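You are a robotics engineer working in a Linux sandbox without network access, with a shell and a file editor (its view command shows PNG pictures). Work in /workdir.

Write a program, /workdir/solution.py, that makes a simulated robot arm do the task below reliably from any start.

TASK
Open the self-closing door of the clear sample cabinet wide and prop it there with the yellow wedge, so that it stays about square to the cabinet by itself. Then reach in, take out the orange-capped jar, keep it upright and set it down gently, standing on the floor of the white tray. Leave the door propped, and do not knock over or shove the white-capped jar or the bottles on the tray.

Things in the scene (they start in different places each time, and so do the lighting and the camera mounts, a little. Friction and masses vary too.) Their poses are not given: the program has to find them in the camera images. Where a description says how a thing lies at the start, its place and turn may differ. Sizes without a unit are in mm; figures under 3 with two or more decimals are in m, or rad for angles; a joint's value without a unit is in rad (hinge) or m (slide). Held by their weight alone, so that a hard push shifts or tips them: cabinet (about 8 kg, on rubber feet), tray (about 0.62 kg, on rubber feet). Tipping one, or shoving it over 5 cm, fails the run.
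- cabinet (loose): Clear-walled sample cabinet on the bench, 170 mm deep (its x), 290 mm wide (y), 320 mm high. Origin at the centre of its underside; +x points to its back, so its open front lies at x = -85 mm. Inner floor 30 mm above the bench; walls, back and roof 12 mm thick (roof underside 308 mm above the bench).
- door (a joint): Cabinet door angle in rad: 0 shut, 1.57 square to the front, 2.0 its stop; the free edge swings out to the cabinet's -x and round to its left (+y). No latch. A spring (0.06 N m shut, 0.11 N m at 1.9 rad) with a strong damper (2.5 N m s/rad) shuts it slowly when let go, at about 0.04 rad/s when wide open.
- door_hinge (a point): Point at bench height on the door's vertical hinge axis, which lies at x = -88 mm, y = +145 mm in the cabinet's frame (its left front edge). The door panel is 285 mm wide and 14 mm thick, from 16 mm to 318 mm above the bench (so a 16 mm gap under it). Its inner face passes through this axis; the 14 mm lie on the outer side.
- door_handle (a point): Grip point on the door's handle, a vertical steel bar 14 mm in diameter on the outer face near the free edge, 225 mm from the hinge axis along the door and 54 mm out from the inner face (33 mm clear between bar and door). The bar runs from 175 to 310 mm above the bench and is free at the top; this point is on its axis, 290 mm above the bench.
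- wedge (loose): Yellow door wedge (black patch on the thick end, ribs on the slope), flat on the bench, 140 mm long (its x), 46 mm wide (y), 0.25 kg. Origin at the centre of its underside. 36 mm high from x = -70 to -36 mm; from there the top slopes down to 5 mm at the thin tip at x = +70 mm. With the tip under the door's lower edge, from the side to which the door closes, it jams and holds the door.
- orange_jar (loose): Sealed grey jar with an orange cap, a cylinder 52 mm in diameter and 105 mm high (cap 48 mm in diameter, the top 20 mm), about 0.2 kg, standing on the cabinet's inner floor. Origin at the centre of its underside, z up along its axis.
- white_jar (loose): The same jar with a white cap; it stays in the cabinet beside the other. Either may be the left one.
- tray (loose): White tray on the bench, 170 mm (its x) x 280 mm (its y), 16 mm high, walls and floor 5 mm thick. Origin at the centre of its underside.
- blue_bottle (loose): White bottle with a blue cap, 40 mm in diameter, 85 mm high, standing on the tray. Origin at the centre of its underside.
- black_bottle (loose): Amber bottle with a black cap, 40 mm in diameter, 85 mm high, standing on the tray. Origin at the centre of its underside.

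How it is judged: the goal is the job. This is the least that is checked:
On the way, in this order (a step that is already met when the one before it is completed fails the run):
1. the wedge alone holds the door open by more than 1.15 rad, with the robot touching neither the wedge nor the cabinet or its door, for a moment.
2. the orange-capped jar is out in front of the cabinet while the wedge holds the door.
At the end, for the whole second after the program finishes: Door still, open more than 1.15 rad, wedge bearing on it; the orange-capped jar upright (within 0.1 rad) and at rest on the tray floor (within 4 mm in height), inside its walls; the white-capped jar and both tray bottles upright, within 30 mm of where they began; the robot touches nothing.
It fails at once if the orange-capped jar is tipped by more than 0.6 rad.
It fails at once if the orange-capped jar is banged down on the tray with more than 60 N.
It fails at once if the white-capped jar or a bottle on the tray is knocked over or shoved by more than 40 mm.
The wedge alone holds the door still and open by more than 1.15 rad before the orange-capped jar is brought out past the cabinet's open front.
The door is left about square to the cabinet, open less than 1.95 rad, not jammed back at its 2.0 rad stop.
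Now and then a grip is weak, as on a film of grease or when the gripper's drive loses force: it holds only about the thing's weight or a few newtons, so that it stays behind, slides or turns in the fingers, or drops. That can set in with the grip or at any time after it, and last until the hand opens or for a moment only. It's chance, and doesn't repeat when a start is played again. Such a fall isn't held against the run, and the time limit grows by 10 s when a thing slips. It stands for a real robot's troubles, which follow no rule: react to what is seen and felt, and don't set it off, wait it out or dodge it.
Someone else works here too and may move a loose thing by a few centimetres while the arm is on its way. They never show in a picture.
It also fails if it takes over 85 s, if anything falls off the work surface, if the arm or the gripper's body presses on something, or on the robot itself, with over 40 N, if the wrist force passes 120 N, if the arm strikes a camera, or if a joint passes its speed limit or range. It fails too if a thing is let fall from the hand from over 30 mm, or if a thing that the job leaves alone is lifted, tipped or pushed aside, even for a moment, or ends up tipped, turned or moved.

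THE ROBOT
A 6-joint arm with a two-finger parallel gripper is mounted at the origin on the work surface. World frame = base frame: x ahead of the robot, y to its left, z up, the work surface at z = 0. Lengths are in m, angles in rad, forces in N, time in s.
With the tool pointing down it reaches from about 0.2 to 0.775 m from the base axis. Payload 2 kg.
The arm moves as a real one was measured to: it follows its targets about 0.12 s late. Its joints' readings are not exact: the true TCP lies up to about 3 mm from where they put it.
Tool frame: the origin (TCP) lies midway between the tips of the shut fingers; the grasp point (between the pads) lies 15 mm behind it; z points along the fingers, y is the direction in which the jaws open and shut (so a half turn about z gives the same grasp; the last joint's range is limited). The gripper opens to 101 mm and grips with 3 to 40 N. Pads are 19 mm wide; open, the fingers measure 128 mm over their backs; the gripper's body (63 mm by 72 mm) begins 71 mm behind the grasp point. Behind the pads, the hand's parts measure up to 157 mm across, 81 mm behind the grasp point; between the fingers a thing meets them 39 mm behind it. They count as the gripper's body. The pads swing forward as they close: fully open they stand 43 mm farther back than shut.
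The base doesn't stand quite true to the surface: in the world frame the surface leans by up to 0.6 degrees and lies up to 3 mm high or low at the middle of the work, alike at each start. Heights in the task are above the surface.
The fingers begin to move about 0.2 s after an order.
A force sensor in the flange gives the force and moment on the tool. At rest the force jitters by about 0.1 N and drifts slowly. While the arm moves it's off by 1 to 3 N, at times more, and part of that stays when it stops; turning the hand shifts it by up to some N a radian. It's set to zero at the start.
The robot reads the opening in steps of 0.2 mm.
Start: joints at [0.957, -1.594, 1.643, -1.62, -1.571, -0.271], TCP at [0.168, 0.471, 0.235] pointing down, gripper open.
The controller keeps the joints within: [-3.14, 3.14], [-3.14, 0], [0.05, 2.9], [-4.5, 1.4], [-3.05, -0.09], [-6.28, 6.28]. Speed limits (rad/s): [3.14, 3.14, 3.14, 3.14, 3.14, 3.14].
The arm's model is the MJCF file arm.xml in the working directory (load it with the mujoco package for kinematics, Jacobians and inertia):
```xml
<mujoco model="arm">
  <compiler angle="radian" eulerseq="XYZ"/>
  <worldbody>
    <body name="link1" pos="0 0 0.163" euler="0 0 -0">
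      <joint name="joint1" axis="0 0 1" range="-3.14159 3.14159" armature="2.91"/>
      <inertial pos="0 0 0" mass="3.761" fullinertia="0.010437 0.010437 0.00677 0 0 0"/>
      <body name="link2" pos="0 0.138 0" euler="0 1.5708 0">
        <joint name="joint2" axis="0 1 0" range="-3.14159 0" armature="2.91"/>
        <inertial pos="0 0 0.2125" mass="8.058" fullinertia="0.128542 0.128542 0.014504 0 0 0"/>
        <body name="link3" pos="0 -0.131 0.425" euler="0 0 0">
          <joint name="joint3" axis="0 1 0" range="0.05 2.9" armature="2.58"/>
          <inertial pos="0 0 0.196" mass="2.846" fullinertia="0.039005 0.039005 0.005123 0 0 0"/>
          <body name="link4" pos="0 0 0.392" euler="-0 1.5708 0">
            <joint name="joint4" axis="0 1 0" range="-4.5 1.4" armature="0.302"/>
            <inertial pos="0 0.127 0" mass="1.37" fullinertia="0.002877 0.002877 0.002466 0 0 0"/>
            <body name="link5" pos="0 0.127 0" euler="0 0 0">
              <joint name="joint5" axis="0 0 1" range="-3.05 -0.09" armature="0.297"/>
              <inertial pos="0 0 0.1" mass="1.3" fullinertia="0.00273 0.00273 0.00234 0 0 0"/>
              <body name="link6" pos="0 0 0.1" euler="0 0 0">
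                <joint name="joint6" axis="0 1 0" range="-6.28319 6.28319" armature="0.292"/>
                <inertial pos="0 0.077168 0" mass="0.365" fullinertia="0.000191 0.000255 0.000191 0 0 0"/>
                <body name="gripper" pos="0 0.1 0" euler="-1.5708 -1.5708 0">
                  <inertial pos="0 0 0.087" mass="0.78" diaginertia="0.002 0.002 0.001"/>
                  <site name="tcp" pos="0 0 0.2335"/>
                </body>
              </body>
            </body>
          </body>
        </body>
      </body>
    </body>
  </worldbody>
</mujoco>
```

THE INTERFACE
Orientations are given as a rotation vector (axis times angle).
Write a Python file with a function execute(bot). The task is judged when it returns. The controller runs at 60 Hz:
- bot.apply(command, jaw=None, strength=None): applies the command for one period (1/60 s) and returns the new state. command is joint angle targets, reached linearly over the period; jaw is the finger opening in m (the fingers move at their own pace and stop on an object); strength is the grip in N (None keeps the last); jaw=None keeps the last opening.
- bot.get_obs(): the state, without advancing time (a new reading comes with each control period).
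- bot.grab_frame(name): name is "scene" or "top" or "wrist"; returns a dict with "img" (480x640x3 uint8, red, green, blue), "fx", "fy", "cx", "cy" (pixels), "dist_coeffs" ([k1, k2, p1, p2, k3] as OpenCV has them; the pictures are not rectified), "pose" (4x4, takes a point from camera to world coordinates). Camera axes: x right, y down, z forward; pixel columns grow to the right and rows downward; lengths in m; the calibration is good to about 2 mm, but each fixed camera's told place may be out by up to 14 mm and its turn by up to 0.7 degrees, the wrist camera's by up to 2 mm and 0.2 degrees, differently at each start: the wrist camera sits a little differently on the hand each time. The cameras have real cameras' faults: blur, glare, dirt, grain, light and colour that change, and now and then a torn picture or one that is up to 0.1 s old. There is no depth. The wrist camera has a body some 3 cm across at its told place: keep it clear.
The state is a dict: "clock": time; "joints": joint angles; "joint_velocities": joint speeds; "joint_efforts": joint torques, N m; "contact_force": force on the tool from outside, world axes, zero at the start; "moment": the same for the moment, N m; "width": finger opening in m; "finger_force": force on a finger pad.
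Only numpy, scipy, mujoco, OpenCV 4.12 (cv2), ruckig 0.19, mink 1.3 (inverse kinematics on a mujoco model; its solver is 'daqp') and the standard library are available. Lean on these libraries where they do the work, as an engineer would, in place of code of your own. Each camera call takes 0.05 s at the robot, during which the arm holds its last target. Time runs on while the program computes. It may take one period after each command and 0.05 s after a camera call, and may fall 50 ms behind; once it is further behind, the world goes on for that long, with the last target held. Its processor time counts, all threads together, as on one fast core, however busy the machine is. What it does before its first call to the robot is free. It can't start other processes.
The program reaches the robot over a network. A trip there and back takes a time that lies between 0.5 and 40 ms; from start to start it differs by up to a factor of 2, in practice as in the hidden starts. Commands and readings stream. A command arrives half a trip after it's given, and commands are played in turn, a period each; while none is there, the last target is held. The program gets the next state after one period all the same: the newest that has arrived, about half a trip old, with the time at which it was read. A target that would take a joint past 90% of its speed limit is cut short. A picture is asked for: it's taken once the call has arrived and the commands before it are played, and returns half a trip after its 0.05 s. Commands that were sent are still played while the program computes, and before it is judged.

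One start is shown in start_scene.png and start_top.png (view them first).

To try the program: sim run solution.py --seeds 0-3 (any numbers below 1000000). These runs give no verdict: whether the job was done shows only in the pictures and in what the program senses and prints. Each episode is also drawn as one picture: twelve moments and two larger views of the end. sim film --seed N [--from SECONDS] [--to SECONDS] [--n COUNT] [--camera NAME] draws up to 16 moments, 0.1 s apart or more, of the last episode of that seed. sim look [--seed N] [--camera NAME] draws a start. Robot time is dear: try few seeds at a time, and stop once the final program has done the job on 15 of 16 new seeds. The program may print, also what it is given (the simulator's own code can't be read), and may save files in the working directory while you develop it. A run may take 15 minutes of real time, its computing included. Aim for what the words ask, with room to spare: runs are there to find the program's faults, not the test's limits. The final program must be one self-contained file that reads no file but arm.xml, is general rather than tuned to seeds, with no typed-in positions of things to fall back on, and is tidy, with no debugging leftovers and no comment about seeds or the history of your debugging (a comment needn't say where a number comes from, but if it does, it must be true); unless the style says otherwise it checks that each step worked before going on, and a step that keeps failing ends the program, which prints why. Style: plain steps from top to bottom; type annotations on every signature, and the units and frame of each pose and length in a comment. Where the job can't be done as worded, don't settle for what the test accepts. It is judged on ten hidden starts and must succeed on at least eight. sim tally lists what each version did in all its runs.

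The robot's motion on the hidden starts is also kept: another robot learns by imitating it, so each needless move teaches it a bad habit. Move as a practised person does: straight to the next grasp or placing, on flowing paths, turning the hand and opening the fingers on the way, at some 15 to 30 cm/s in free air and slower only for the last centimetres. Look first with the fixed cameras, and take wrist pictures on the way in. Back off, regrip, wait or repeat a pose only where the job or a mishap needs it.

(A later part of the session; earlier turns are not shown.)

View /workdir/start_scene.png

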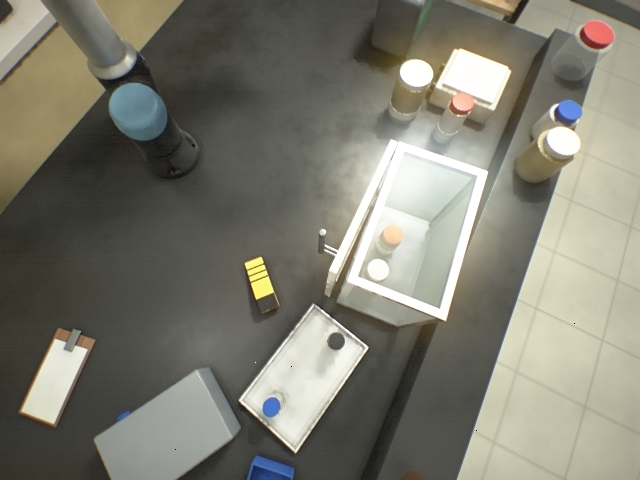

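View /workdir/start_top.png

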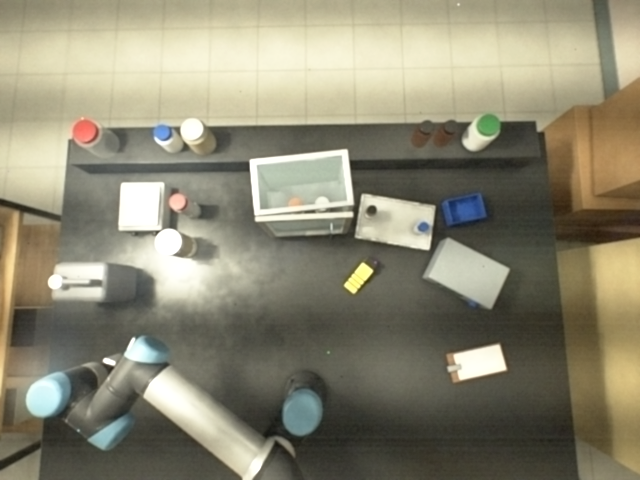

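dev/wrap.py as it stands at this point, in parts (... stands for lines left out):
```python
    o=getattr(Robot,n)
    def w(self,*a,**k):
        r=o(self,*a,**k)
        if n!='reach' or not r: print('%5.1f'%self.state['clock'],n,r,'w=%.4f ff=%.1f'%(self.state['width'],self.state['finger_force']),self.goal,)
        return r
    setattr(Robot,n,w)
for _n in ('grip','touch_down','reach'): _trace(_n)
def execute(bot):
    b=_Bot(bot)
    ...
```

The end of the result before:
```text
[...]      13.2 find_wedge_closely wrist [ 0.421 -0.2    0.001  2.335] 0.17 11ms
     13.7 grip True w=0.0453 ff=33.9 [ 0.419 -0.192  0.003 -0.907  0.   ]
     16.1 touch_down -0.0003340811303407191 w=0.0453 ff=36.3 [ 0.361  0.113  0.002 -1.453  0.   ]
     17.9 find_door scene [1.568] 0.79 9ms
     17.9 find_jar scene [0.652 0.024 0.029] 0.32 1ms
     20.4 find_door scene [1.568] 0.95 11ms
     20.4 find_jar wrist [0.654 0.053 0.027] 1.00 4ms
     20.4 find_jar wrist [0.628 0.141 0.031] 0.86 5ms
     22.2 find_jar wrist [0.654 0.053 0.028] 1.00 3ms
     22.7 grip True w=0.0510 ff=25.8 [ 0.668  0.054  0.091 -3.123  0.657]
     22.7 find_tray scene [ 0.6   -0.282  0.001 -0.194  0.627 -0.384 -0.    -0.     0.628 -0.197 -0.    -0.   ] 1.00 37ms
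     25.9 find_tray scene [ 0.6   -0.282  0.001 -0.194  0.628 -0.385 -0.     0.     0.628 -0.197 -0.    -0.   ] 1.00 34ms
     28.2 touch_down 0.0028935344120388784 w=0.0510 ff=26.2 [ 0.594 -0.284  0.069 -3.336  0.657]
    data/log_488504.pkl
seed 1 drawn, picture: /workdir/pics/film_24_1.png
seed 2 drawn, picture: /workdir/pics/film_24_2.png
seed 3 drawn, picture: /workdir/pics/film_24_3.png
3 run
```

```bash
cd /workdir; python - <<'E'
import sys;sys.path.insert(0,'dev')
from plot import *
o=[]
for k in (489124,489068,488504):
    L=load(k);frames(L,[1,6,10,11,12,15],'pics/a.png');o.append(cv2.imread('pics/a.png'))
cv2.imwrite('pics/f.png',np.vstack(o)); plot(L)
E
```

View /workdir/pics/f.png

View /workdir/pics/p.png

View /workdir/pics/film_24_3.png

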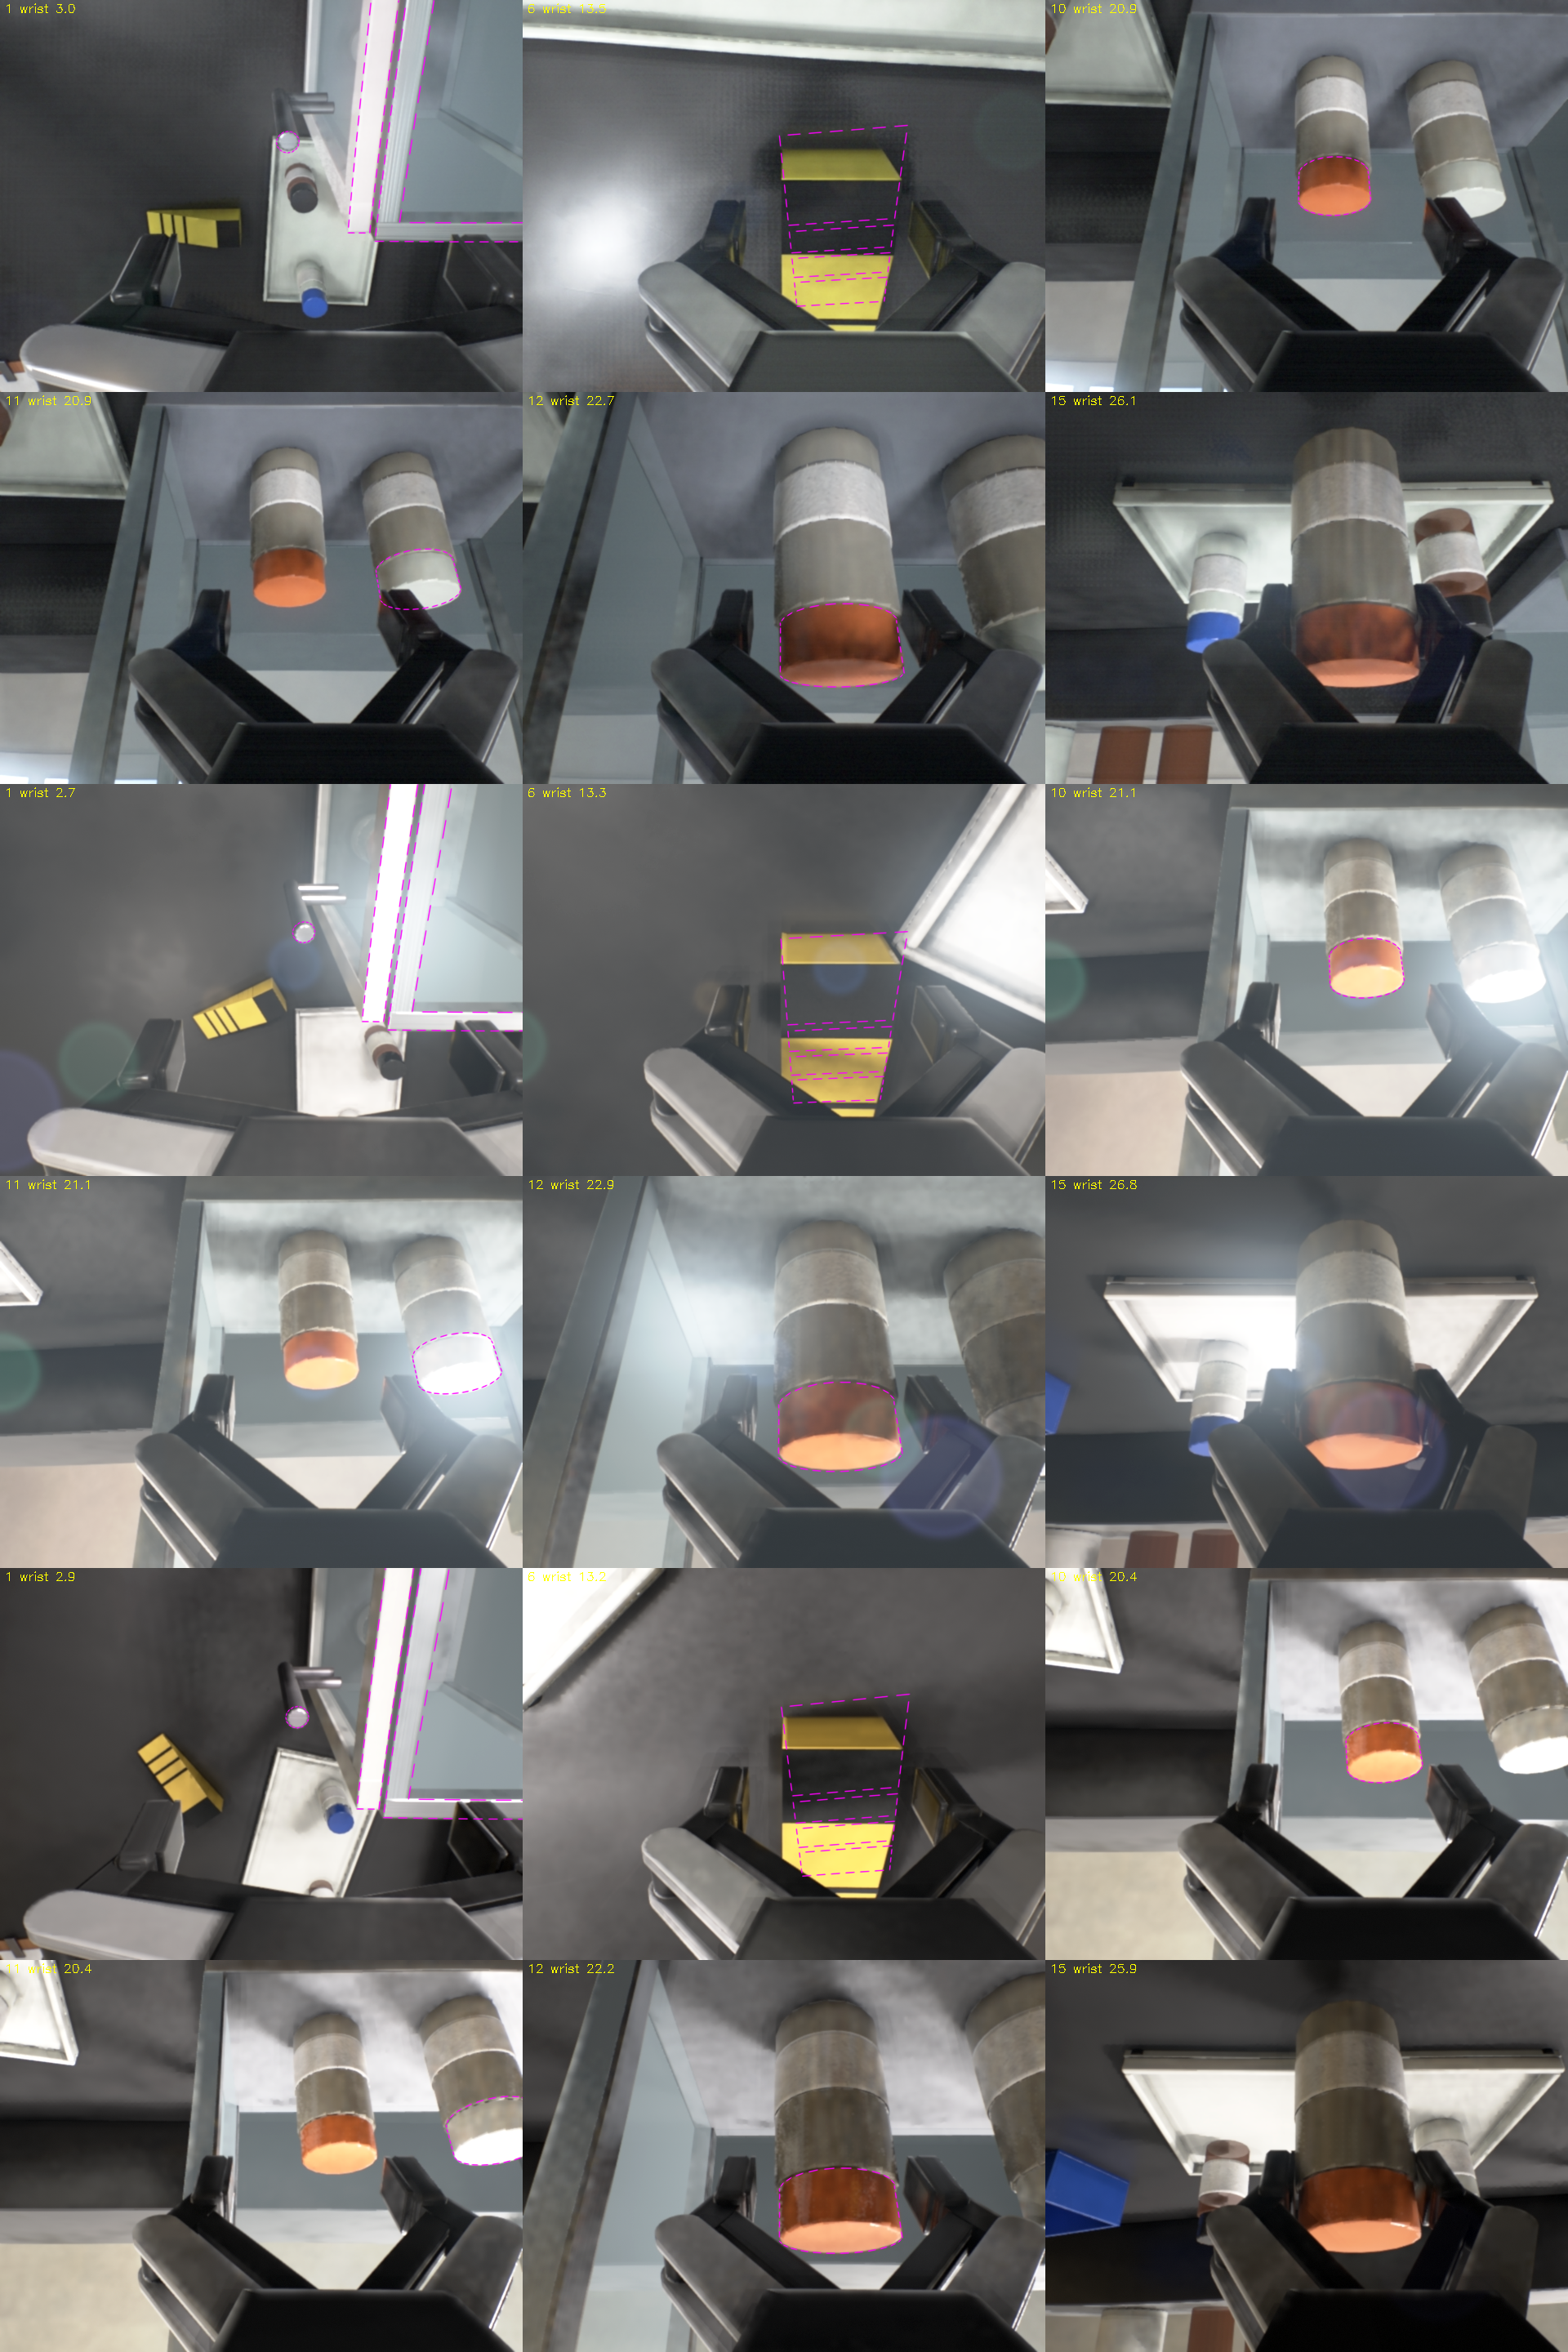

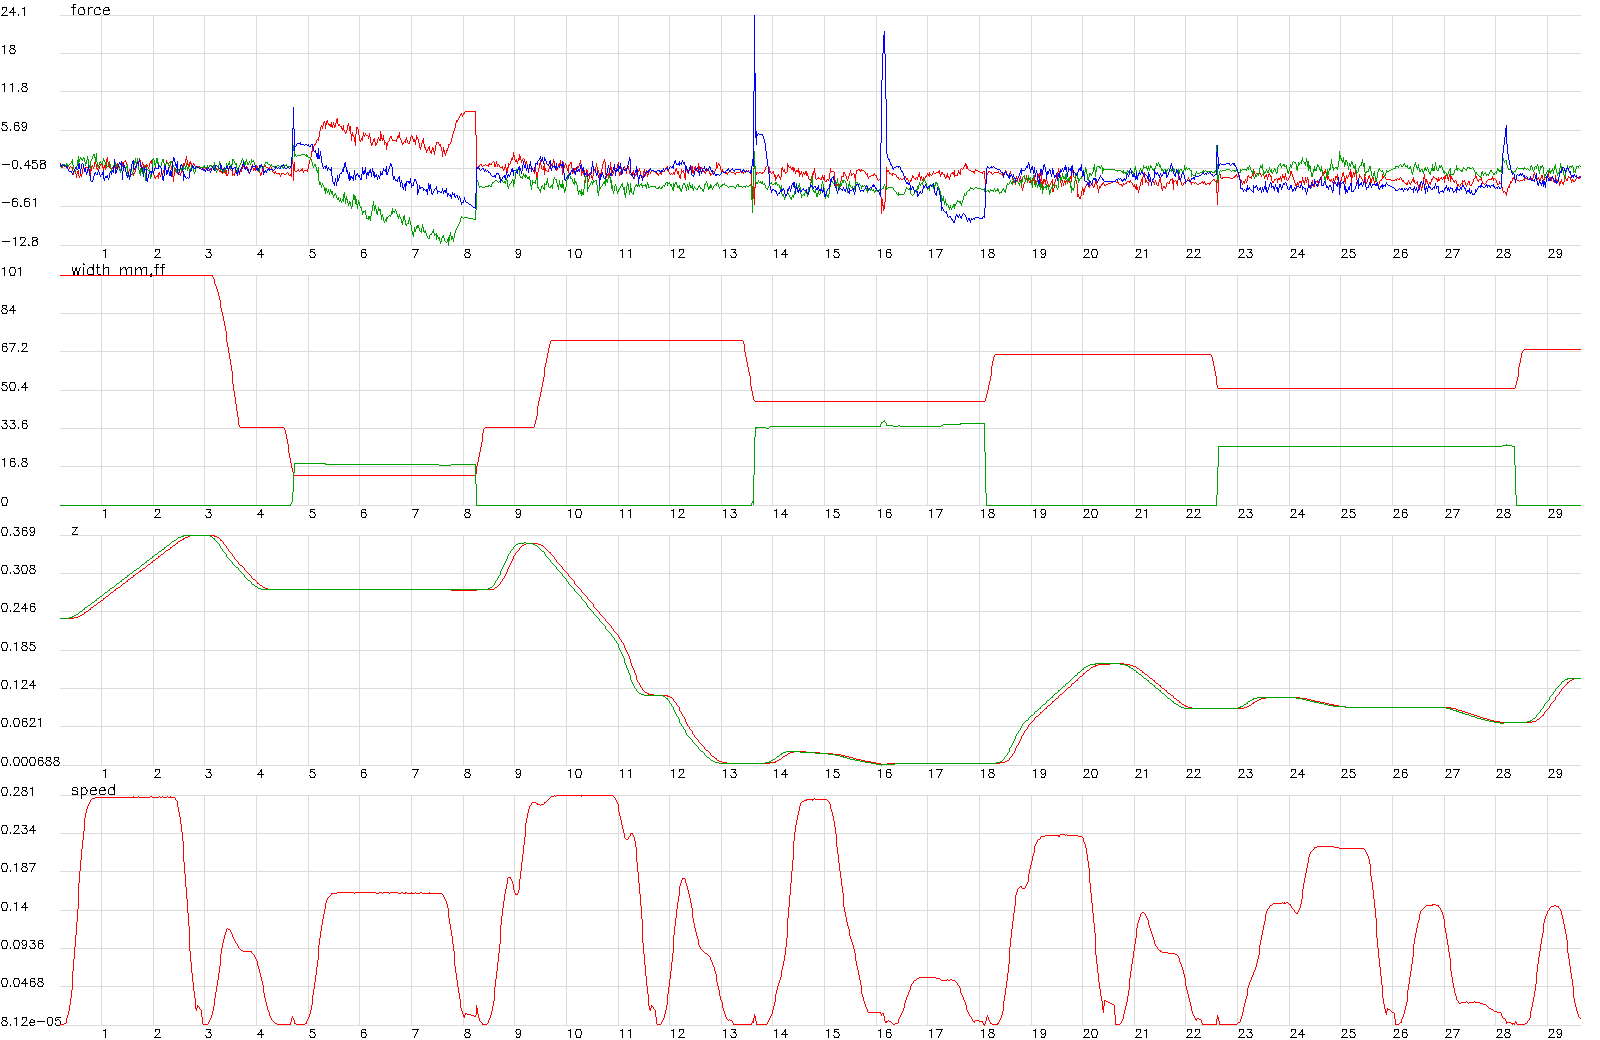

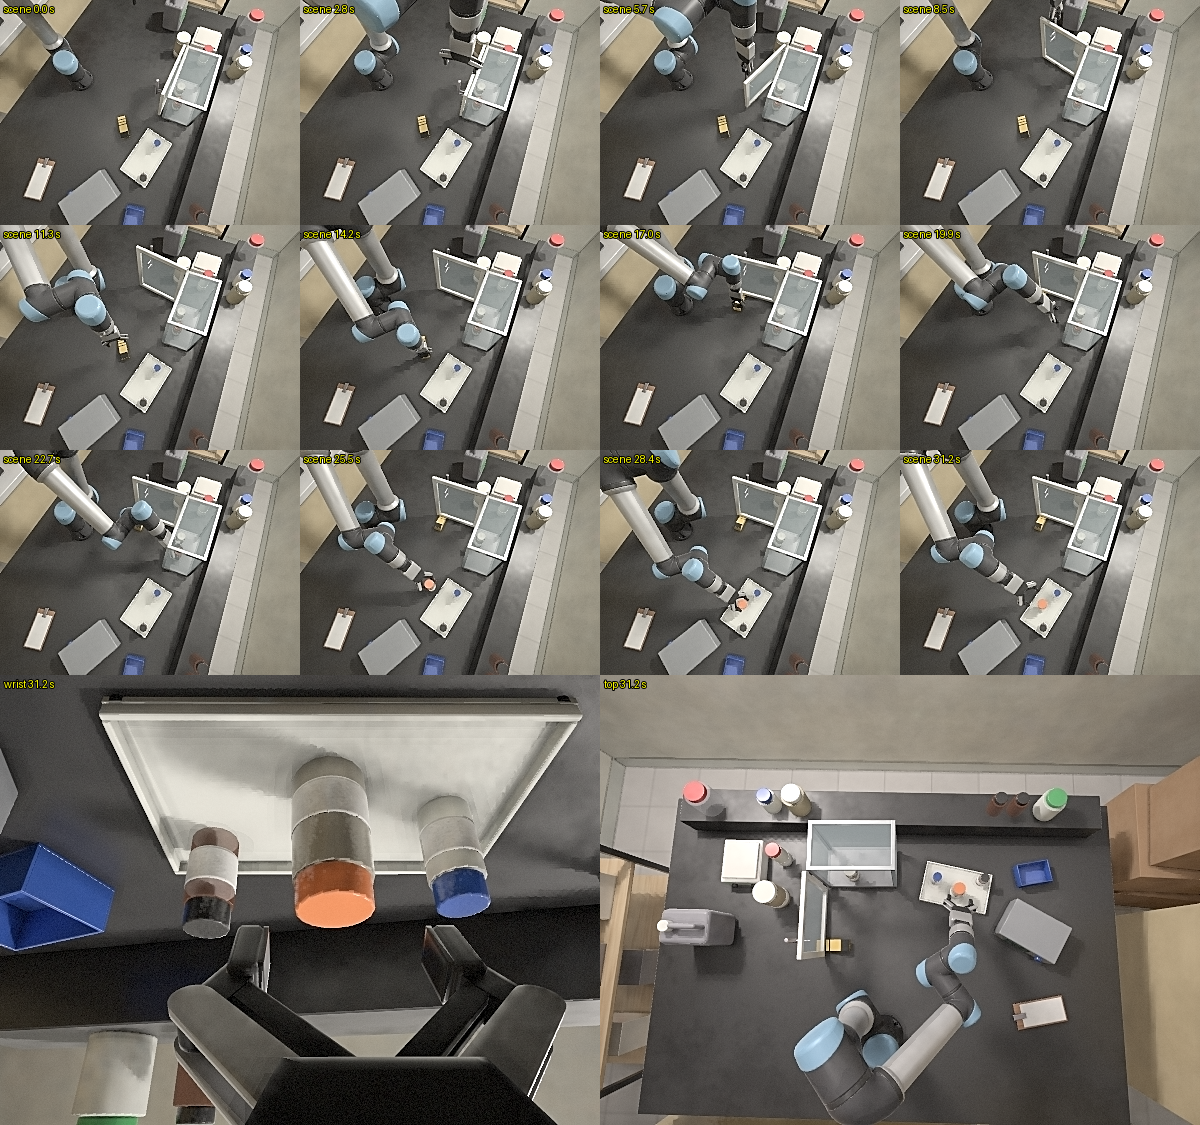

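```bash
cd /workdir; cat > dev/edit3.py <<'E'
exec(open('dev/ed.py').read())
between('PERIOD =','class StepFailed','''PERIOD = 1 / 60  # s
TRAVEL, APPROACH, NEAR = 0.28, 0.18, 0.09  # m/s: in free air, closing in, and for the last centimetres
LOWER, CREEP = 0.028, 0.015  # m/s: lowering a held thing, and feeling for the surface
TURN_RATE = 1.3  # rad/s
SWING_RATE = 0.7  # rad/s of the door; its damper then drags with about 8 N at the handle
TRIES = 5
UP = np.array([0.0, 0.0, 1.0])
WORK_AREA = (0.2, 0.8, -0.5, 0.4)  # m, x and y limits of the bench area that is searched
FIXED = ("scene", "top", "scene", "top")  # cameras to try in turn
WRIST = ("wrist",) * 3
WRIST_CAMERA = np.array([0.089, -0.022, -0.173])  # m, tool frame

CABINET_FRONT, CABINET_SIDE = -0.085, 0.145  # m, cabinet frame x and |y|
CABINET_FLOOR, CABINET_CEILING = 0.030, 0.308  # m above the bench
HINGE = np.array([-0.088, 0.145, 0.0])  # m, cabinet frame
HANDLE = np.array([-0.054, -0.225, 0.298])  # m, door frame (at the hinge; the cabinet's axes when shut)
DOOR_WIDE, DOOR_SQUARE = 1.86, np.pi / 2  # rad, where the door is let go and where it is propped
BAR_WIDTH, WEDGE_WIDTH, JAR_WIDTH = 0.014, 0.046, 0.052  # m
BAR_OPENING, WEDGE_OPENING, JAR_OPENING = 0.034, 0.072, 0.066  # m between the open fingers
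WEDGE_GRIP = np.array([-0.045, 0.0, 0.024])  # m, wedge frame
WEDGE_TIP = np.array([0.070, 0.0, 0.0])  # m, wedge frame
WEDGE_BITE = 0.0324  # m, wedge frame x at which the slope is as high as the gap under the door
WEDGE_RADIUS = 0.24  # m from the hinge, where the wedge goes under the door
JAR_GRIP = 0.082  # m above the jar's underside
JAR_LIFT = 0.018  # m above the cabinet's floor
JAR_CARRY = 0.031  # m above the bench: over the tray's wall, yet low enough to land upright if it slips
JAR_ROOM = 0.034  # m from the jar's axis to an edge that it is to stand clear of
TRAY_FRONT, TRAY_END = -0.085, 0.14  # m, tray frame x and |y|
TRAY_FLOOR = 0.005  # m above the bench


''')
between('def find_door(','def find_wedge(','''def find_door(cabinet: Array, expected: float, view: View) -> tuple[Array, float]:
    """[door angle] and match, for a known cabinet pose."""
    def edges(angle: Array) -> Array:
        return to_world(door_pose(cabinet, angle[0]), DOOR_EDGES)

    angles = expected + np.arange(-0.4, 0.2, 0.025)
    return best_of([view.fit(GREY, edges, np.array([angle]), (0.05,), (6, 2)) for angle in angles])


''')
rep('''def find_jar(colour''','''def find_wedge_between_fingers(rough: Array, view: View) -> tuple[Array, float]:
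    """Wedge pose and match, from the wrist camera with the open hand still round the wedge."""
    return view.fit(GREY, partial(to_world, points=RIBBED_EDGES), rough, (0.02, 0.02, 0.001, 0.1), (60, 15, 4))


def find_jar(colour''')
rep('''def find_tray(''','''def find_orange_jar(rough: Array, floors: Sequence[float], view: View) -> tuple[Array, float]:
    """[x, y, z] and match of the orange-capped jar, which stands near `rough` at one of the heights."""
    return best_of([find_jar(ORANGE, np.r_[rough[:2], floor], None, view) for floor in floors])


def find_tray(''')
between('    def halt(','    def jolt(','''    def halt(self, back_up: Array | float) -> None:
        """Drop the rest of the path. Along the axes where `back_up` is 1, also undo the arm's lag."""
        self.goal = self.window @ np.array(self.recent)
        self.goal[:3] += back_up * (self.tcp()[:3, 3] - self.goal[:3])
        self.recent.extend([self.goal] * len(self.window))
        self.step(self.goal)

''')
rep('''            return True
        self.halt()
        return False
''','''            return True
        self.halt(1.0)
        return False

    def carry(self, legs: Sequence[tuple[Array, float]], pause: float = 0.0) -> bool:
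        """Run (hand pose, speed) legs with a thing in hand. Stops, with False, if it slips or strikes something."""
        def trouble() -> bool:
            return self.slipping() or np.linalg.norm(self.jolt()) > 14

        if self.follow(legs, trouble) and self.wait(pause, trouble):
            return True
        self.halt(UP)
        return False
''')
between('    def touch_down(','    def grip(','''    def touch_down(self, rest: Array) -> float:
        """Lower the held thing until it meets a surface, which it should at the hand pose `rest`.

        Returns how far above that pose the hand stopped.
        """
        legs = [(shifted(rest, -0.008 * UP), CREEP)]
        if self.goal[2] > rest[2] + 0.008:
            legs.insert(0, (shifted(rest, 0.008 * UP), LOWER))
        if not (self.follow(legs, self.landed) and self.arrive(self.landed)):
            self.halt(UP)
        return self.goal[2] - rest[2]

''')
rep('''    def follow(''','''    def empty(self) -> bool:
        """Whether the fingers have closed on nothing."""
        return self.state["width"] < 0.5 * self.held[0]

    def follow(''')
rep('''        self.held = (self.state["width"], strength)
''','''        self.held = (width - 0.001, strength)
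''')
rep('''        return abs(self.state["width"] - width) < 0.003
''','''        return abs(self.state["width"] - self.held[0]) < 0.002
''')
rep("# opening (m) and finger force (N) of the last grip","# opening (m) and finger force (N) that the last grip should keep")
rep('''    def release(self, width: float) -> None:
        """Open the fingers to `width` and wait until they are well on their way."""
        self.jaw = width

        def loose() -> bool:
            return self.state["width"] > width - 0.008
        self.wait(1.5, loose)
''','''    def start_opening(self, width: float) -> None:
        """Order the fingers open, so that they move while the cameras look."""
        self.jaw = width
        self.wait(PERIOD)

    def release(self, width: float) -> None:
        """Open the fingers to `width` and wait until they are nearly there."""
        def loose() -> bool:
            return self.state["width"] > width - 0.006

        self.jaw = width
        self.wait(1.5, loose)
''')
i=s.index('FIXED = ("scene", "top", "scene", "top")\nWRIST')
s=s[:i]+'''# ---------------------------------------------------------------- the job


@dataclass
class Cabinet:
    """What is known of the cabinet and its door."""

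    pose: Array  # thing pose
    angle: float  # rad, the door's when last seen or held
    seen: float  # s, when that was

    def angle_at(self, clock: float) -> float:
        """The door's angle at a later time if nothing holds it, from its spring and damper."""
        return max(0.0, self.angle - (clock - self.seen) * (0.06 + 0.026 * self.angle) / 2.5)

    def door_gap(self, point: Array) -> float:
        """How far a point lies from the plane of the door's inner face, on the side to which it closes."""
        return to_local(door_pose(self.pose, self.angle), point)[0]

    def holds(self, point: Array) -> bool:
        """Whether a point lies over the cabinet's floor."""
        x, y, _ = to_local(self.pose, point)
        return x > CABINET_FRONT and abs(y) < CABINET_SIDE


def attempts(step: str) -> Iterator[int]:
    """Count the tries at a step, and end the job when they run out."""
    yield from range(TRIES)
    raise StepFailed(f"could not {step} in {TRIES} tries")


def need(found: Array | None, thing: str) -> Array:
    """End the job if a thing was not found."""
    if found is None:
        raise StepFailed(f"cannot see {thing}")
    return found


def read_door(robot: Robot, cabinet: Cabinet, expected: float) -> None:
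    """Measure the door's angle with the fixed cameras."""
    cabinet.angle = need(robot.find(partial(find_door, cabinet.pose, expected), FIXED, 0.6, 0.3), "the door")[0]
    cabinet.seen = robot.state["clock"]


# Step 1: open the door.


def handle_grasp(cabinet: Cabinet, angle: float, offset: Sequence[float] = (0, 0, 0)) -> Array:
    """Hand pose on the handle, one finger behind the bar; the offset is in the door frame."""
    door = door_pose(cabinet.pose, angle)
    return hand_pose(to_world(door, HANDLE + offset), door[3] + np.pi / 2, 0.0, BAR_WIDTH)


def grip_handle(robot: Robot, rough: Cabinet) -> Cabinet:
    """Take the handle from above. Returns the cabinet as the wrist camera found it on the way in."""
    for _ in attempts("grip the handle"):
        robot.jaw = 0.1
        robot.glide(handle_grasp(rough, rough.angle_at(robot.state["clock"] + 2), (0, -0.005, 0.095)), TRAVEL)
        robot.arrive()
        angle = rough.angle_at(robot.state["clock"])
        if angle < 0.25:
            state = robot.find(partial(find_cabinet_closely, np.r_[rough.pose, angle]), WRIST, 0.55, 0.3)
        else:
            door = robot.find(partial(find_door, rough.pose, angle), WRIST, 0.55, 0.3)
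            state = None if door is None else np.r_[rough.pose, door]
        if state is None:
            continue
        cabinet = Cabinet(state[:4], state[4], robot.state["clock"])

        robot.jaw = BAR_OPENING
        cabinet.angle = cabinet.angle_at(cabinet.seen + 1.3)
        legs = [(handle_grasp(cabinet, cabinet.angle, (0, 0, 0.055)), APPROACH), (handle_grasp(cabinet, cabinet.angle), NEAR)]
        if robot.reach(legs) and robot.grip(BAR_WIDTH, 20.0):
            return cabinet
        leave_handle(robot)


def leave_handle(robot: Robot) -> None:
    """Let go of the bar and rise over the door's top."""
    robot.release(BAR_OPENING)
    robot.glide(np.r_[robot.goal[:2], HANDLE[2] + 0.06, robot.goal[3:]], APPROACH)


def swing_door(robot: Robot, cabinet: Cabinet) -> bool:
    """Pull the held handle round the hinge until the door is wide open. False if the bar got away or stuck."""
    for angle in np.arange(cabinet.angle, DOOR_WIDE, SWING_RATE * PERIOD):
        robot.step(handle_grasp(cabinet, angle))
        if abs(robot.state["width"] - BAR_WIDTH) > 0.009 or np.linalg.norm(robot.jolt()) > 20:
            robot.halt(0.0)
            break
    robot.arrive()
    cabinet.angle, cabinet.seen = cabinet.pose[3] + np.pi / 2 - robot.goal[3], robot.state["clock"]
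    return cabinet.angle > DOOR_WIDE - 0.1 and not robot.empty()


def open_door(robot: Robot) -> Cabinet:
    """Find the cabinet and swing its door wide. Ends with the fingers opening round the bar."""
    state = need(robot.find(find_cabinet, FIXED, 0.8, 0.3), "the cabinet")
    cabinet = Cabinet(state[:4], state[4], robot.state["clock"])
    for _ in attempts("open the door"):
        cabinet = grip_handle(robot, cabinet)
        if swing_door(robot, cabinet):
            robot.start_opening(BAR_OPENING)
            return cabinet
        leave_handle(robot)


def align_fixed_cameras(robot: Robot, cabinet: Cabinet) -> None:
    """Shift each fixed camera so that it sees the cabinet where the wrist camera did."""
    for camera in FIXED[:2]:
        seen = robot.find(partial(find_roof, cabinet.pose), (camera, camera), 0.5, 0.4)
        if seen is not None:
            robot.camera_shift[camera] += cabinet.pose[:3] - seen[:3]


# Step 2: prop it with the wedge.


def wedge_grasp(wedge: Array, tilt: float = 0.0) -> Array:
    """Hand pose on the wedge's thick end, with the camera on the side away from the tip."""
    return hand_pose(to_world(wedge, WEDGE_GRIP), nearest_turn(wedge[3] + np.pi, -0.5), tilt, WEDGE_WIDTH)


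def wedge_in_hand(robot: Robot) -> Array:
    """Thing pose that the wedge has on the bench if it lies in the hand as it was gripped."""
    pads = robot.goal[:3] - pad_depth(WEDGE_WIDTH) * tool_axes(*robot.goal[3:])[:, 2]
    yaw = robot.goal[3] + np.pi
    return np.r_[to_world(np.r_[pads, yaw], -WEDGE_GRIP)[:2], 0.0, yaw]


def wedge_at_door(cabinet: Cabinet, angle: float, short: float = 0.0) -> Array:
    """Hand pose that holds the wedge `short` m from bearing on the door at a door angle."""
    door = door_pose(cabinet.pose, angle)
    return wedge_grasp(np.r_[to_world(door, [WEDGE_BITE + short, -WEDGE_RADIUS, 0]), door[3] + np.pi])


def camera_gap(cabinet: Cabinet, hand: Array) -> float:
    """Level distance from the wrist camera's middle to the cabinet at a hand pose."""
    camera = hand[:3] + tool_axes(*hand[3:]) @ WRIST_CAMERA
    outside = np.abs(to_local(cabinet.pose, camera)[:2]) - [-CABINET_FRONT, CABINET_SIDE]
    return float(np.linalg.norm(np.maximum(outside, 0)))


def look_at_wedge(robot: Robot, cabinet: Cabinet, rough: Array) -> Array | None:
    """Go to the wedge near a rough pose and find it with the wrist camera; no move if the hand is round it."""
    if robot.goal[2] < 0.04:
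        if not robot.empty():
            wedge = robot.find(partial(find_wedge_between_fingers, rough), WRIST[:2], 0.5, 0.5)
            if wedge is not None and abs(wedge[3] - rough[3]) < 0.25:
                return wedge
        robot.glide(shifted(robot.goal, 0.045 * UP), APPROACH)
    robot.jaw = WEDGE_OPENING
    grasp = wedge_grasp(rough)
    ahead = np.clip(cabinet.door_gap(grasp[:3]) - 0.11, 0, 0.055)
    lookout = shifted(grasp, ahead * heading(rough[3]) + 0.095 * UP)
    if robot.goal[2] > CABINET_CEILING:  # keeps the camera above the roof until it is past the cabinet
        robot.glide(shifted(lookout, 0.095 * UP), TRAVEL)
    robot.glide(lookout, TRAVEL)
    robot.arrive()
    return robot.find(partial(find_wedge_closely, rough), WRIST, 0.7, 0.45)


def grip_wedge(robot: Robot, cabinet: Cabinet, rough: Array) -> None:
    """Grip the wedge, which lies near a rough thing pose."""
    for _ in attempts("grip the wedge"):
        wedge = look_at_wedge(robot, cabinet, rough)
        if wedge is None:
            rough = need(robot.find(find_wedge, FIXED, 0.8, 0.5), "the wedge")
            continue

        # Where the camera would strike the cabinet, the wedge is first drawn clear with the hand leaning away.
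        cramped = camera_gap(cabinet, wedge_grasp(wedge)) < 0.028
        grasp = wedge_grasp(wedge, -0.45 if cramped else 0.0)
        above = [(shifted(grasp, 0.045 * UP), APPROACH)] if robot.goal[2] > 0.04 else []
        rough = wedge
        if robot.reach([*above, (grasp, NEAR)]) and robot.grip(WEDGE_WIDTH, 35.0):
            if not cramped:
                return
            robot.reach([(shifted(grasp, 0.08 * heading(wedge[3]) + 0.002 * UP), APPROACH)])
            rough = wedge_in_hand(robot)
        if not robot.empty():
            robot.release(WEDGE_OPENING)


def bring_wedge_to_door(robot: Robot, cabinet: Cabinet) -> bool:
    """Set the held wedge down with its tip just short of the door. False if it slipped or turned on the way."""
    if cabinet.door_gap(to_world(wedge_in_hand(robot), WEDGE_TIP)) < 0.045:
        return True
    seconds = 2.0 + np.linalg.norm((wedge_at_door(cabinet, DOOR_SQUARE, 0.05) - robot.goal)[:3]) / TRAVEL
    angle = min(DOOR_SQUARE, cabinet.angle_at(robot.state["clock"] + seconds))
    if angle < 0.9:
        raise StepFailed("the door has shut too far to get the wedge behind it")
    landing = wedge_at_door(cabinet, angle, 0.04)
    carried = robot.carry([(shifted(robot.goal, 0.02 * UP), NEAR),
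                           (shifted(wedge_at_door(cabinet, angle, 0.08), 0.016 * UP), TRAVEL),
                           (shifted(landing, 0.008 * UP), NEAR)])
    if robot.empty():
        return False
    high = robot.touch_down(np.r_[robot.goal[:2], landing[2], robot.goal[3:]])
    return carried and high < 0.008 and not robot.slipping()


def push_wedge_home(robot: Robot, cabinet: Cabinet) -> bool:
    """Slide the held wedge under the door, pushing that back to square if need be. False if it slipped."""
    def trouble() -> bool:
        return robot.slipping() or np.linalg.norm(robot.jolt()[:2]) > 20

    home = wedge_at_door(cabinet, DOOR_SQUARE)
    home[2] = robot.goal[2] + 0.0015
    robot.glide(np.r_[robot.goal[:2], home[2:3], robot.goal[3:]], CREEP)
    if robot.glide(home, 0.07, trouble) and robot.arrive(trouble):
        return True
    robot.halt(1.0)
    return False


def door_holds(robot: Robot, cabinet: Cabinet) -> bool:
    """Watch the door until it stands still near square (True) or has shut well past that (False)."""
    while True:
        before, since = cabinet.angle, cabinet.seen
        read_door(robot, cabinet, before)
        if cabinet.angle < DOOR_SQUARE - 0.2:
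            return False
        if before - cabinet.angle < 0.02 * (cabinet.seen - since):
            return True
        robot.wait(0.8)


def prop_door(robot: Robot, cabinet: Cabinet) -> Array:
    """Wedge the door square. Ends on the way in to the orange-capped jar and returns its rough [x, y, z]."""
    wedge = need(robot.find(find_wedge, FIXED, 0.8, 0.5), "the wedge")
    leave_handle(robot)
    robot.glide(shifted(robot.goal, 0.12 * heading(door_pose(cabinet.pose, cabinet.angle)[3])), TRAVEL)
    for _ in attempts("prop the door"):
        grip_wedge(robot, cabinet, wedge)
        placed = bring_wedge_to_door(robot, cabinet) and push_wedge_home(robot, cabinet)
        wedge = wedge_in_hand(robot)
        if robot.empty():
            read_door(robot, cabinet, cabinet.angle_at(robot.state["clock"]) + 0.1)
            continue
        robot.start_opening(JAR_OPENING)
        read_door(robot, cabinet, DOOR_SQUARE if placed else cabinet.angle_at(robot.state["clock"]) + 0.1)
        jar = locate_jar(robot, cabinet)
        robot.release(JAR_OPENING)
        if placed and cabinet.angle > DOOR_SQUARE - 0.1:
            robot.glide(shifted(robot.goal, 0.06 * UP), APPROACH)
            go_to_jar(robot, jar, cabinet.pose[3] - np.pi)
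            if door_holds(robot, cabinet):
                return jar


# Step 3: move the jar to the tray.


def jar_grasp(jar: Array, yaw: float, tilt: float) -> Array:
    """Hand pose on a jar whose underside is at [x, y, z]."""
    return hand_pose(jar + JAR_GRIP * UP, yaw, tilt, JAR_WIDTH)


def jar_in_hand(robot: Robot) -> Array:
    """[x, y, z] of the jar's underside if it sits in the hand as it was gripped."""
    return robot.goal[:3] - jar_grasp(np.zeros(3), *robot.goal[3:])[:3]


def locate_jar(robot: Robot, cabinet: Cabinet) -> Array:
    """Rough [x, y, z] of the orange-capped jar, seen through the cabinet's roof and kept within easy view."""
    middle = to_world(cabinet.pose, [-0.03, 0, CABINET_FLOOR])
    jar = need(robot.find(partial(find_jar, ORANGE, middle, None), FIXED[:1], 0.0, 0.0), "the orange-capped jar")
    return to_world(cabinet.pose, np.clip(to_local(cabinet.pose, jar), [-0.06, -0.055, CABINET_FLOOR], [-0.025, 0.035, CABINET_FLOOR]))


def go_to_jar(robot: Robot, jar: Array, yaw: float) -> None:
    """Stop where the wrist camera sees a jar at [x, y, z], with the fingers just higher than its cap."""
    robot.glide(shifted(jar_grasp(jar, yaw, 0.65), 0.065 * heading(yaw) + 0.06 * UP), TRAVEL)
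    robot.arrive()


def angles_into_cabinet(robot: Robot, cabinet: Cabinet, jar: Array) -> tuple[float, float]:
    """Hand yaw and tilt for a jar in the cabinet that keep clear of the roof, walls, door and other jar."""
    local = to_local(cabinet.pose, jar)
    depth, headroom = local[0] - CABINET_FRONT, CABINET_CEILING - CABINET_FLOOR - JAR_GRIP - JAR_LIFT
    tilt = max(0.62, np.arctan2(depth, headroom) + np.arcsin(0.06 / np.hypot(depth, headroom)))

    middle = to_world(cabinet.pose, [-0.03, 0, CABINET_FLOOR])
    other = robot.find(partial(find_jar, GREY, middle, jar), WRIST[:1], 0.5, 0.5)
    # The hand from above, as (ahead of the jar, half width): fingertips, knuckles, then the wrist with a margin.
    outline = np.array([[x, side * y, 0] for side in (-1, 1) for x, y in
                        ((0.015, 0.047), (0, 0.047), (-0.014, 0.048), (-0.028, 0.056), (-0.2, 0.06), (-0.3, 0.075))])
    options = []
    for swing in np.arange(-0.5, 0.51, 0.05):
        points = to_world(np.r_[local, swing], outline)
        inside = points[:, 0] > CABINET_FRONT - 0.015
        gap = min((CABINET_SIDE - 0.018 - np.abs(points[inside, 1])).min(), CABINET_SIDE - points[:, 1].max(), 0.01)
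        if other is not None:
            gap = min(gap, np.linalg.norm((points - to_local(cabinet.pose, other))[:, :2], axis=1).min() - JAR_WIDTH / 2)
        options.append((swing, gap - 0.012 * abs(swing)))
    return cabinet.pose[3] - np.pi + best_of(options)[0], tilt


def look_at_jar(robot: Robot, cabinet: Cabinet, rough: Array) -> Array | None:
    """[x, y, z] of the orange-capped jar if the wrist camera sees it standing near a rough place."""
    floors = cabinet.pose[2] + np.array([CABINET_FLOOR, TRAY_FLOOR / 2])
    return robot.find(partial(find_orange_jar, rough, floors), WRIST, 0.7, 0.5)


def back_off_jar(robot: Robot) -> None:
    """Draw the hand back along the fingers, clear of the jar, and leave them open."""
    robot.glide(shifted(robot.goal, -0.09 * tool_axes(*robot.goal[3:])[:, 2]), APPROACH)
    robot.jaw = JAR_OPENING
    robot.arrive()


def grip_jar(robot: Robot, cabinet: Cabinet, rough: Array) -> None:
    """Grip the orange-capped jar near a rough [x, y, z], from its lookout or with the hand still round it."""
    for _ in attempts("grip the orange-capped jar"):
        jar = look_at_jar(robot, cabinet, rough)
        round_it = jar_in_hand(robot)[2] < rough[2] + 0.03
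        if jar is None or (round_it and np.linalg.norm((jar - jar_in_hand(robot))[:2]) > 0.02):
            if round_it:
                back_off_jar(robot)
            continue
        yaw, tilt = angles_into_cabinet(robot, cabinet, jar) if cabinet.holds(jar) and not round_it else robot.goal[3:]
        grasp = jar_grasp(jar, yaw, tilt)
        before = [] if round_it else [(shifted(grasp, -0.06 * tool_axes(yaw, tilt)[:, 2]), APPROACH)]
        if robot.reach([*before, (grasp, NEAR)]) and robot.grip(JAR_WIDTH, 25.0):
            return
        robot.release(JAR_OPENING)
        back_off_jar(robot)
        rough = jar


def locate_tray(robot: Robot) -> tuple[Array, Array]:
    """The tray's thing pose, and the place in its frame for the jar: midway between the bottles."""
    poses = need(robot.find(find_tray, FIXED, 0.7, 0.4), "the tray with its two bottles")
    return poses[0], np.array([-0.02, to_local(poses[0], poses[1:, :3])[:, 1].mean(), 0.0])


def on_tray(tray: Array, point: Array) -> bool:
    """Whether a point lies over the tray."""
    return bool(np.all(np.abs(to_local(tray, point)[:2]) < [-TRAY_FRONT, TRAY_END]))


def footing(cabinet: Cabinet, tray: Array, jar: Array) -> Array:
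    """The nearest [x, y, z] at which a carried jar can stand, clear of the cabinet's sill and the tray's wall."""
    bench = cabinet.pose[2]
    for pose, front, side, floor in ((cabinet.pose, CABINET_FRONT, CABINET_SIDE, CABINET_FLOOR),
                                     (tray, TRAY_FRONT, TRAY_END, TRAY_FLOOR)):
        x, y, _ = to_local(pose, jar)
        if x > front - JAR_ROOM and abs(y) < side + JAR_ROOM:
            over = x > front and abs(y) < side
            place = to_world(pose, [max(x, front + JAR_ROOM + 0.005) if over else front - JAR_ROOM, y, 0])
            return np.r_[place[:2], bench + floor * over]
    return np.r_[jar[:2], bench]


def carry_jar(robot: Robot, cabinet: Cabinet) -> Array:
    """Carry the held jar, low, out of the cabinet and in between the bottles; stop if it slips.

    Returns the tray's thing pose.
    """
    jar, (yaw, tilt) = jar_in_hand(robot), robot.goal[3:]
    tray, spot = locate_tray(robot)

    def before_tray(x: float, y: float) -> Array:
        """Hand pose that carries the jar over a point of the tray's frame."""
        return jar_grasp(np.r_[to_world(tray, [x, y, 0])[:2], cabinet.pose[2] + JAR_CARRY], tray[3] - np.pi, tilt)

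    if cabinet.holds(jar):
        out = to_world(cabinet.pose, [CABINET_FRONT - 0.055, to_local(cabinet.pose, jar)[1], CABINET_FLOOR + JAR_LIFT])
        legs = [(shifted(robot.goal, JAR_LIFT * UP), NEAR), (jar_grasp(out, yaw, tilt), APPROACH)]
    else:
        legs = [(shifted(robot.goal, JAR_CARRY * UP), NEAR)]
    if to_local(tray, jar)[1] > TRAY_END:
        legs.append((before_tray(TRAY_FRONT - 0.055, TRAY_END), 0.22))
    if robot.carry([*legs, (before_tray(TRAY_FRONT - 0.05, spot[1]), 0.22)], pause=0.4):
        tray, spot = locate_tray(robot)
        robot.carry([(before_tray(TRAY_FRONT - 0.025, spot[1]), APPROACH), (before_tray(*spot[:2]), 0.14)])
    return tray


def move_jar(robot: Robot, cabinet: Cabinet, jar: Array) -> None:
    """Stand the orange-capped jar, which is near a rough [x, y, z], on the tray and leave it."""
    for _ in attempts("stand the orange-capped jar on the tray"):
        grip_jar(robot, cabinet, jar)
        tray = carry_jar(robot, cabinet)

        # At the tray, or wherever the jar began to slip, it is set down and let go.
        jar = footing(cabinet, tray, jar_in_hand(robot))
        dropped = robot.empty()
        if not dropped:
            rest = jar_grasp(jar, *robot.goal[3:])
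            robot.glide(np.r_[rest[:2], robot.goal[2:]], NEAR)
            robot.touch_down(rest)
            robot.release(JAR_OPENING)
        if dropped or on_tray(tray, jar):
            back_off_jar(robot)
            jar = need(look_at_jar(robot, cabinet, jar), "the orange-capped jar standing upright")
            if on_tray(tray, jar):
                return


def execute(bot: Any) -> None:
    """Do the job, or print why it was given up."""
    robot = Robot(bot)
    try:
        cabinet = open_door(robot)
        align_fixed_cameras(robot, cabinet)
        jar = prop_door(robot, cabinet)
        move_jar(robot, cabinet, jar)
        read_door(robot, cabinet, cabinet.angle)
        if cabinet.angle < DOOR_SQUARE - 0.25:
            raise StepFailed("the door did not stay propped")
        print(f"Done: the jar stands on the tray and the door is propped at {cabinet.angle:.2f} rad.")
    except StepFailed as reason:
        print(f"Stopped: {reason}.")
'''
save()
E
python dev/edit3.py; sed -i "s/for _n in ('grip','touch_down','reach')/for _n in ('grip','touch_down','reach','carry')/; s/if n!='reach' or not r:/if n not in ('reach','carry') or not r:/" dev/wrap.py
python - <<'E'
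import sys;sys.path.insert(0,'dev')
from plot import *
np.set_printoptions(precision=4,suppress=True)
def wview(fr):
    n,t,f,o=fr
    d.qpos[:]=o['joints'];mujoco.mj_kinematics(m,d)
    return S.View(f,np.zeros(3),[p@d.site_xmat[0].reshape(3,3).T+d.site_xpos[0] for p in S.hand_parts(o['width'])] if n=='wrist' else [])
for k in (489124,489068,488504):
    L=load(k); v=wview(L['frames'][6]); w=[f for f in L['finds'] if f[2]==5][0][3][0]
    for dx,dy,da in ((0,0,0),(.01,.003,.05),(-.01,-.003,-.05),(.02,0,0),(-.02,0,0)):
        r=np.r_[S.to_world(w,[dx,dy,0])[:2],0,w[3]+da]; p,q=S.find_wedge_between_fingers(r,v); print(k,dx,p-w,round(q,2))
E
```

```text
489124 0 [-0.0003  0.0001 -0.001  -0.0029] 0.49
489124 0.01 [-0.0003 -0.     -0.001   0.0001] 0.49
489124 -0.01 [-0.0003  0.0002 -0.001  -0.0061] 0.49
489124 0.02 [-0.02   -0.0002 -0.001   0.    ] 0.0
489124 -0.02 [-0.0003  0.0001 -0.001  -0.003 ] 0.49
489068 0 [ 0.0002  0.0009 -0.0004  0.0002] 0.49
489068 0.01 [ 0.0002  0.0008 -0.0004  0.0031] 0.49
489068 -0.01 [ 0.0002  0.001  -0.0003 -0.0026] 0.49
489068 0.02 [-0.0185 -0.0075 -0.0004  0.    ] 0.0
489068 -0.02 [ 0.0002  0.0009 -0.0003 -0.0007] 0.49
488504 0 [-0.0007  0.0002 -0.001  -0.0025] 0.49
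488504 0.01 [-0.0008  0.0002 -0.001   0.0008] 0.49
488504 -0.01 [-0.0006  0.0002 -0.001  -0.0042] 0.49
488504 0.02 [-0.0123  0.0158 -0.001   0.    ] 0.0
488504 -0.02 [-0.0007  0.0002 -0.001  -0.0019] 0.49
```

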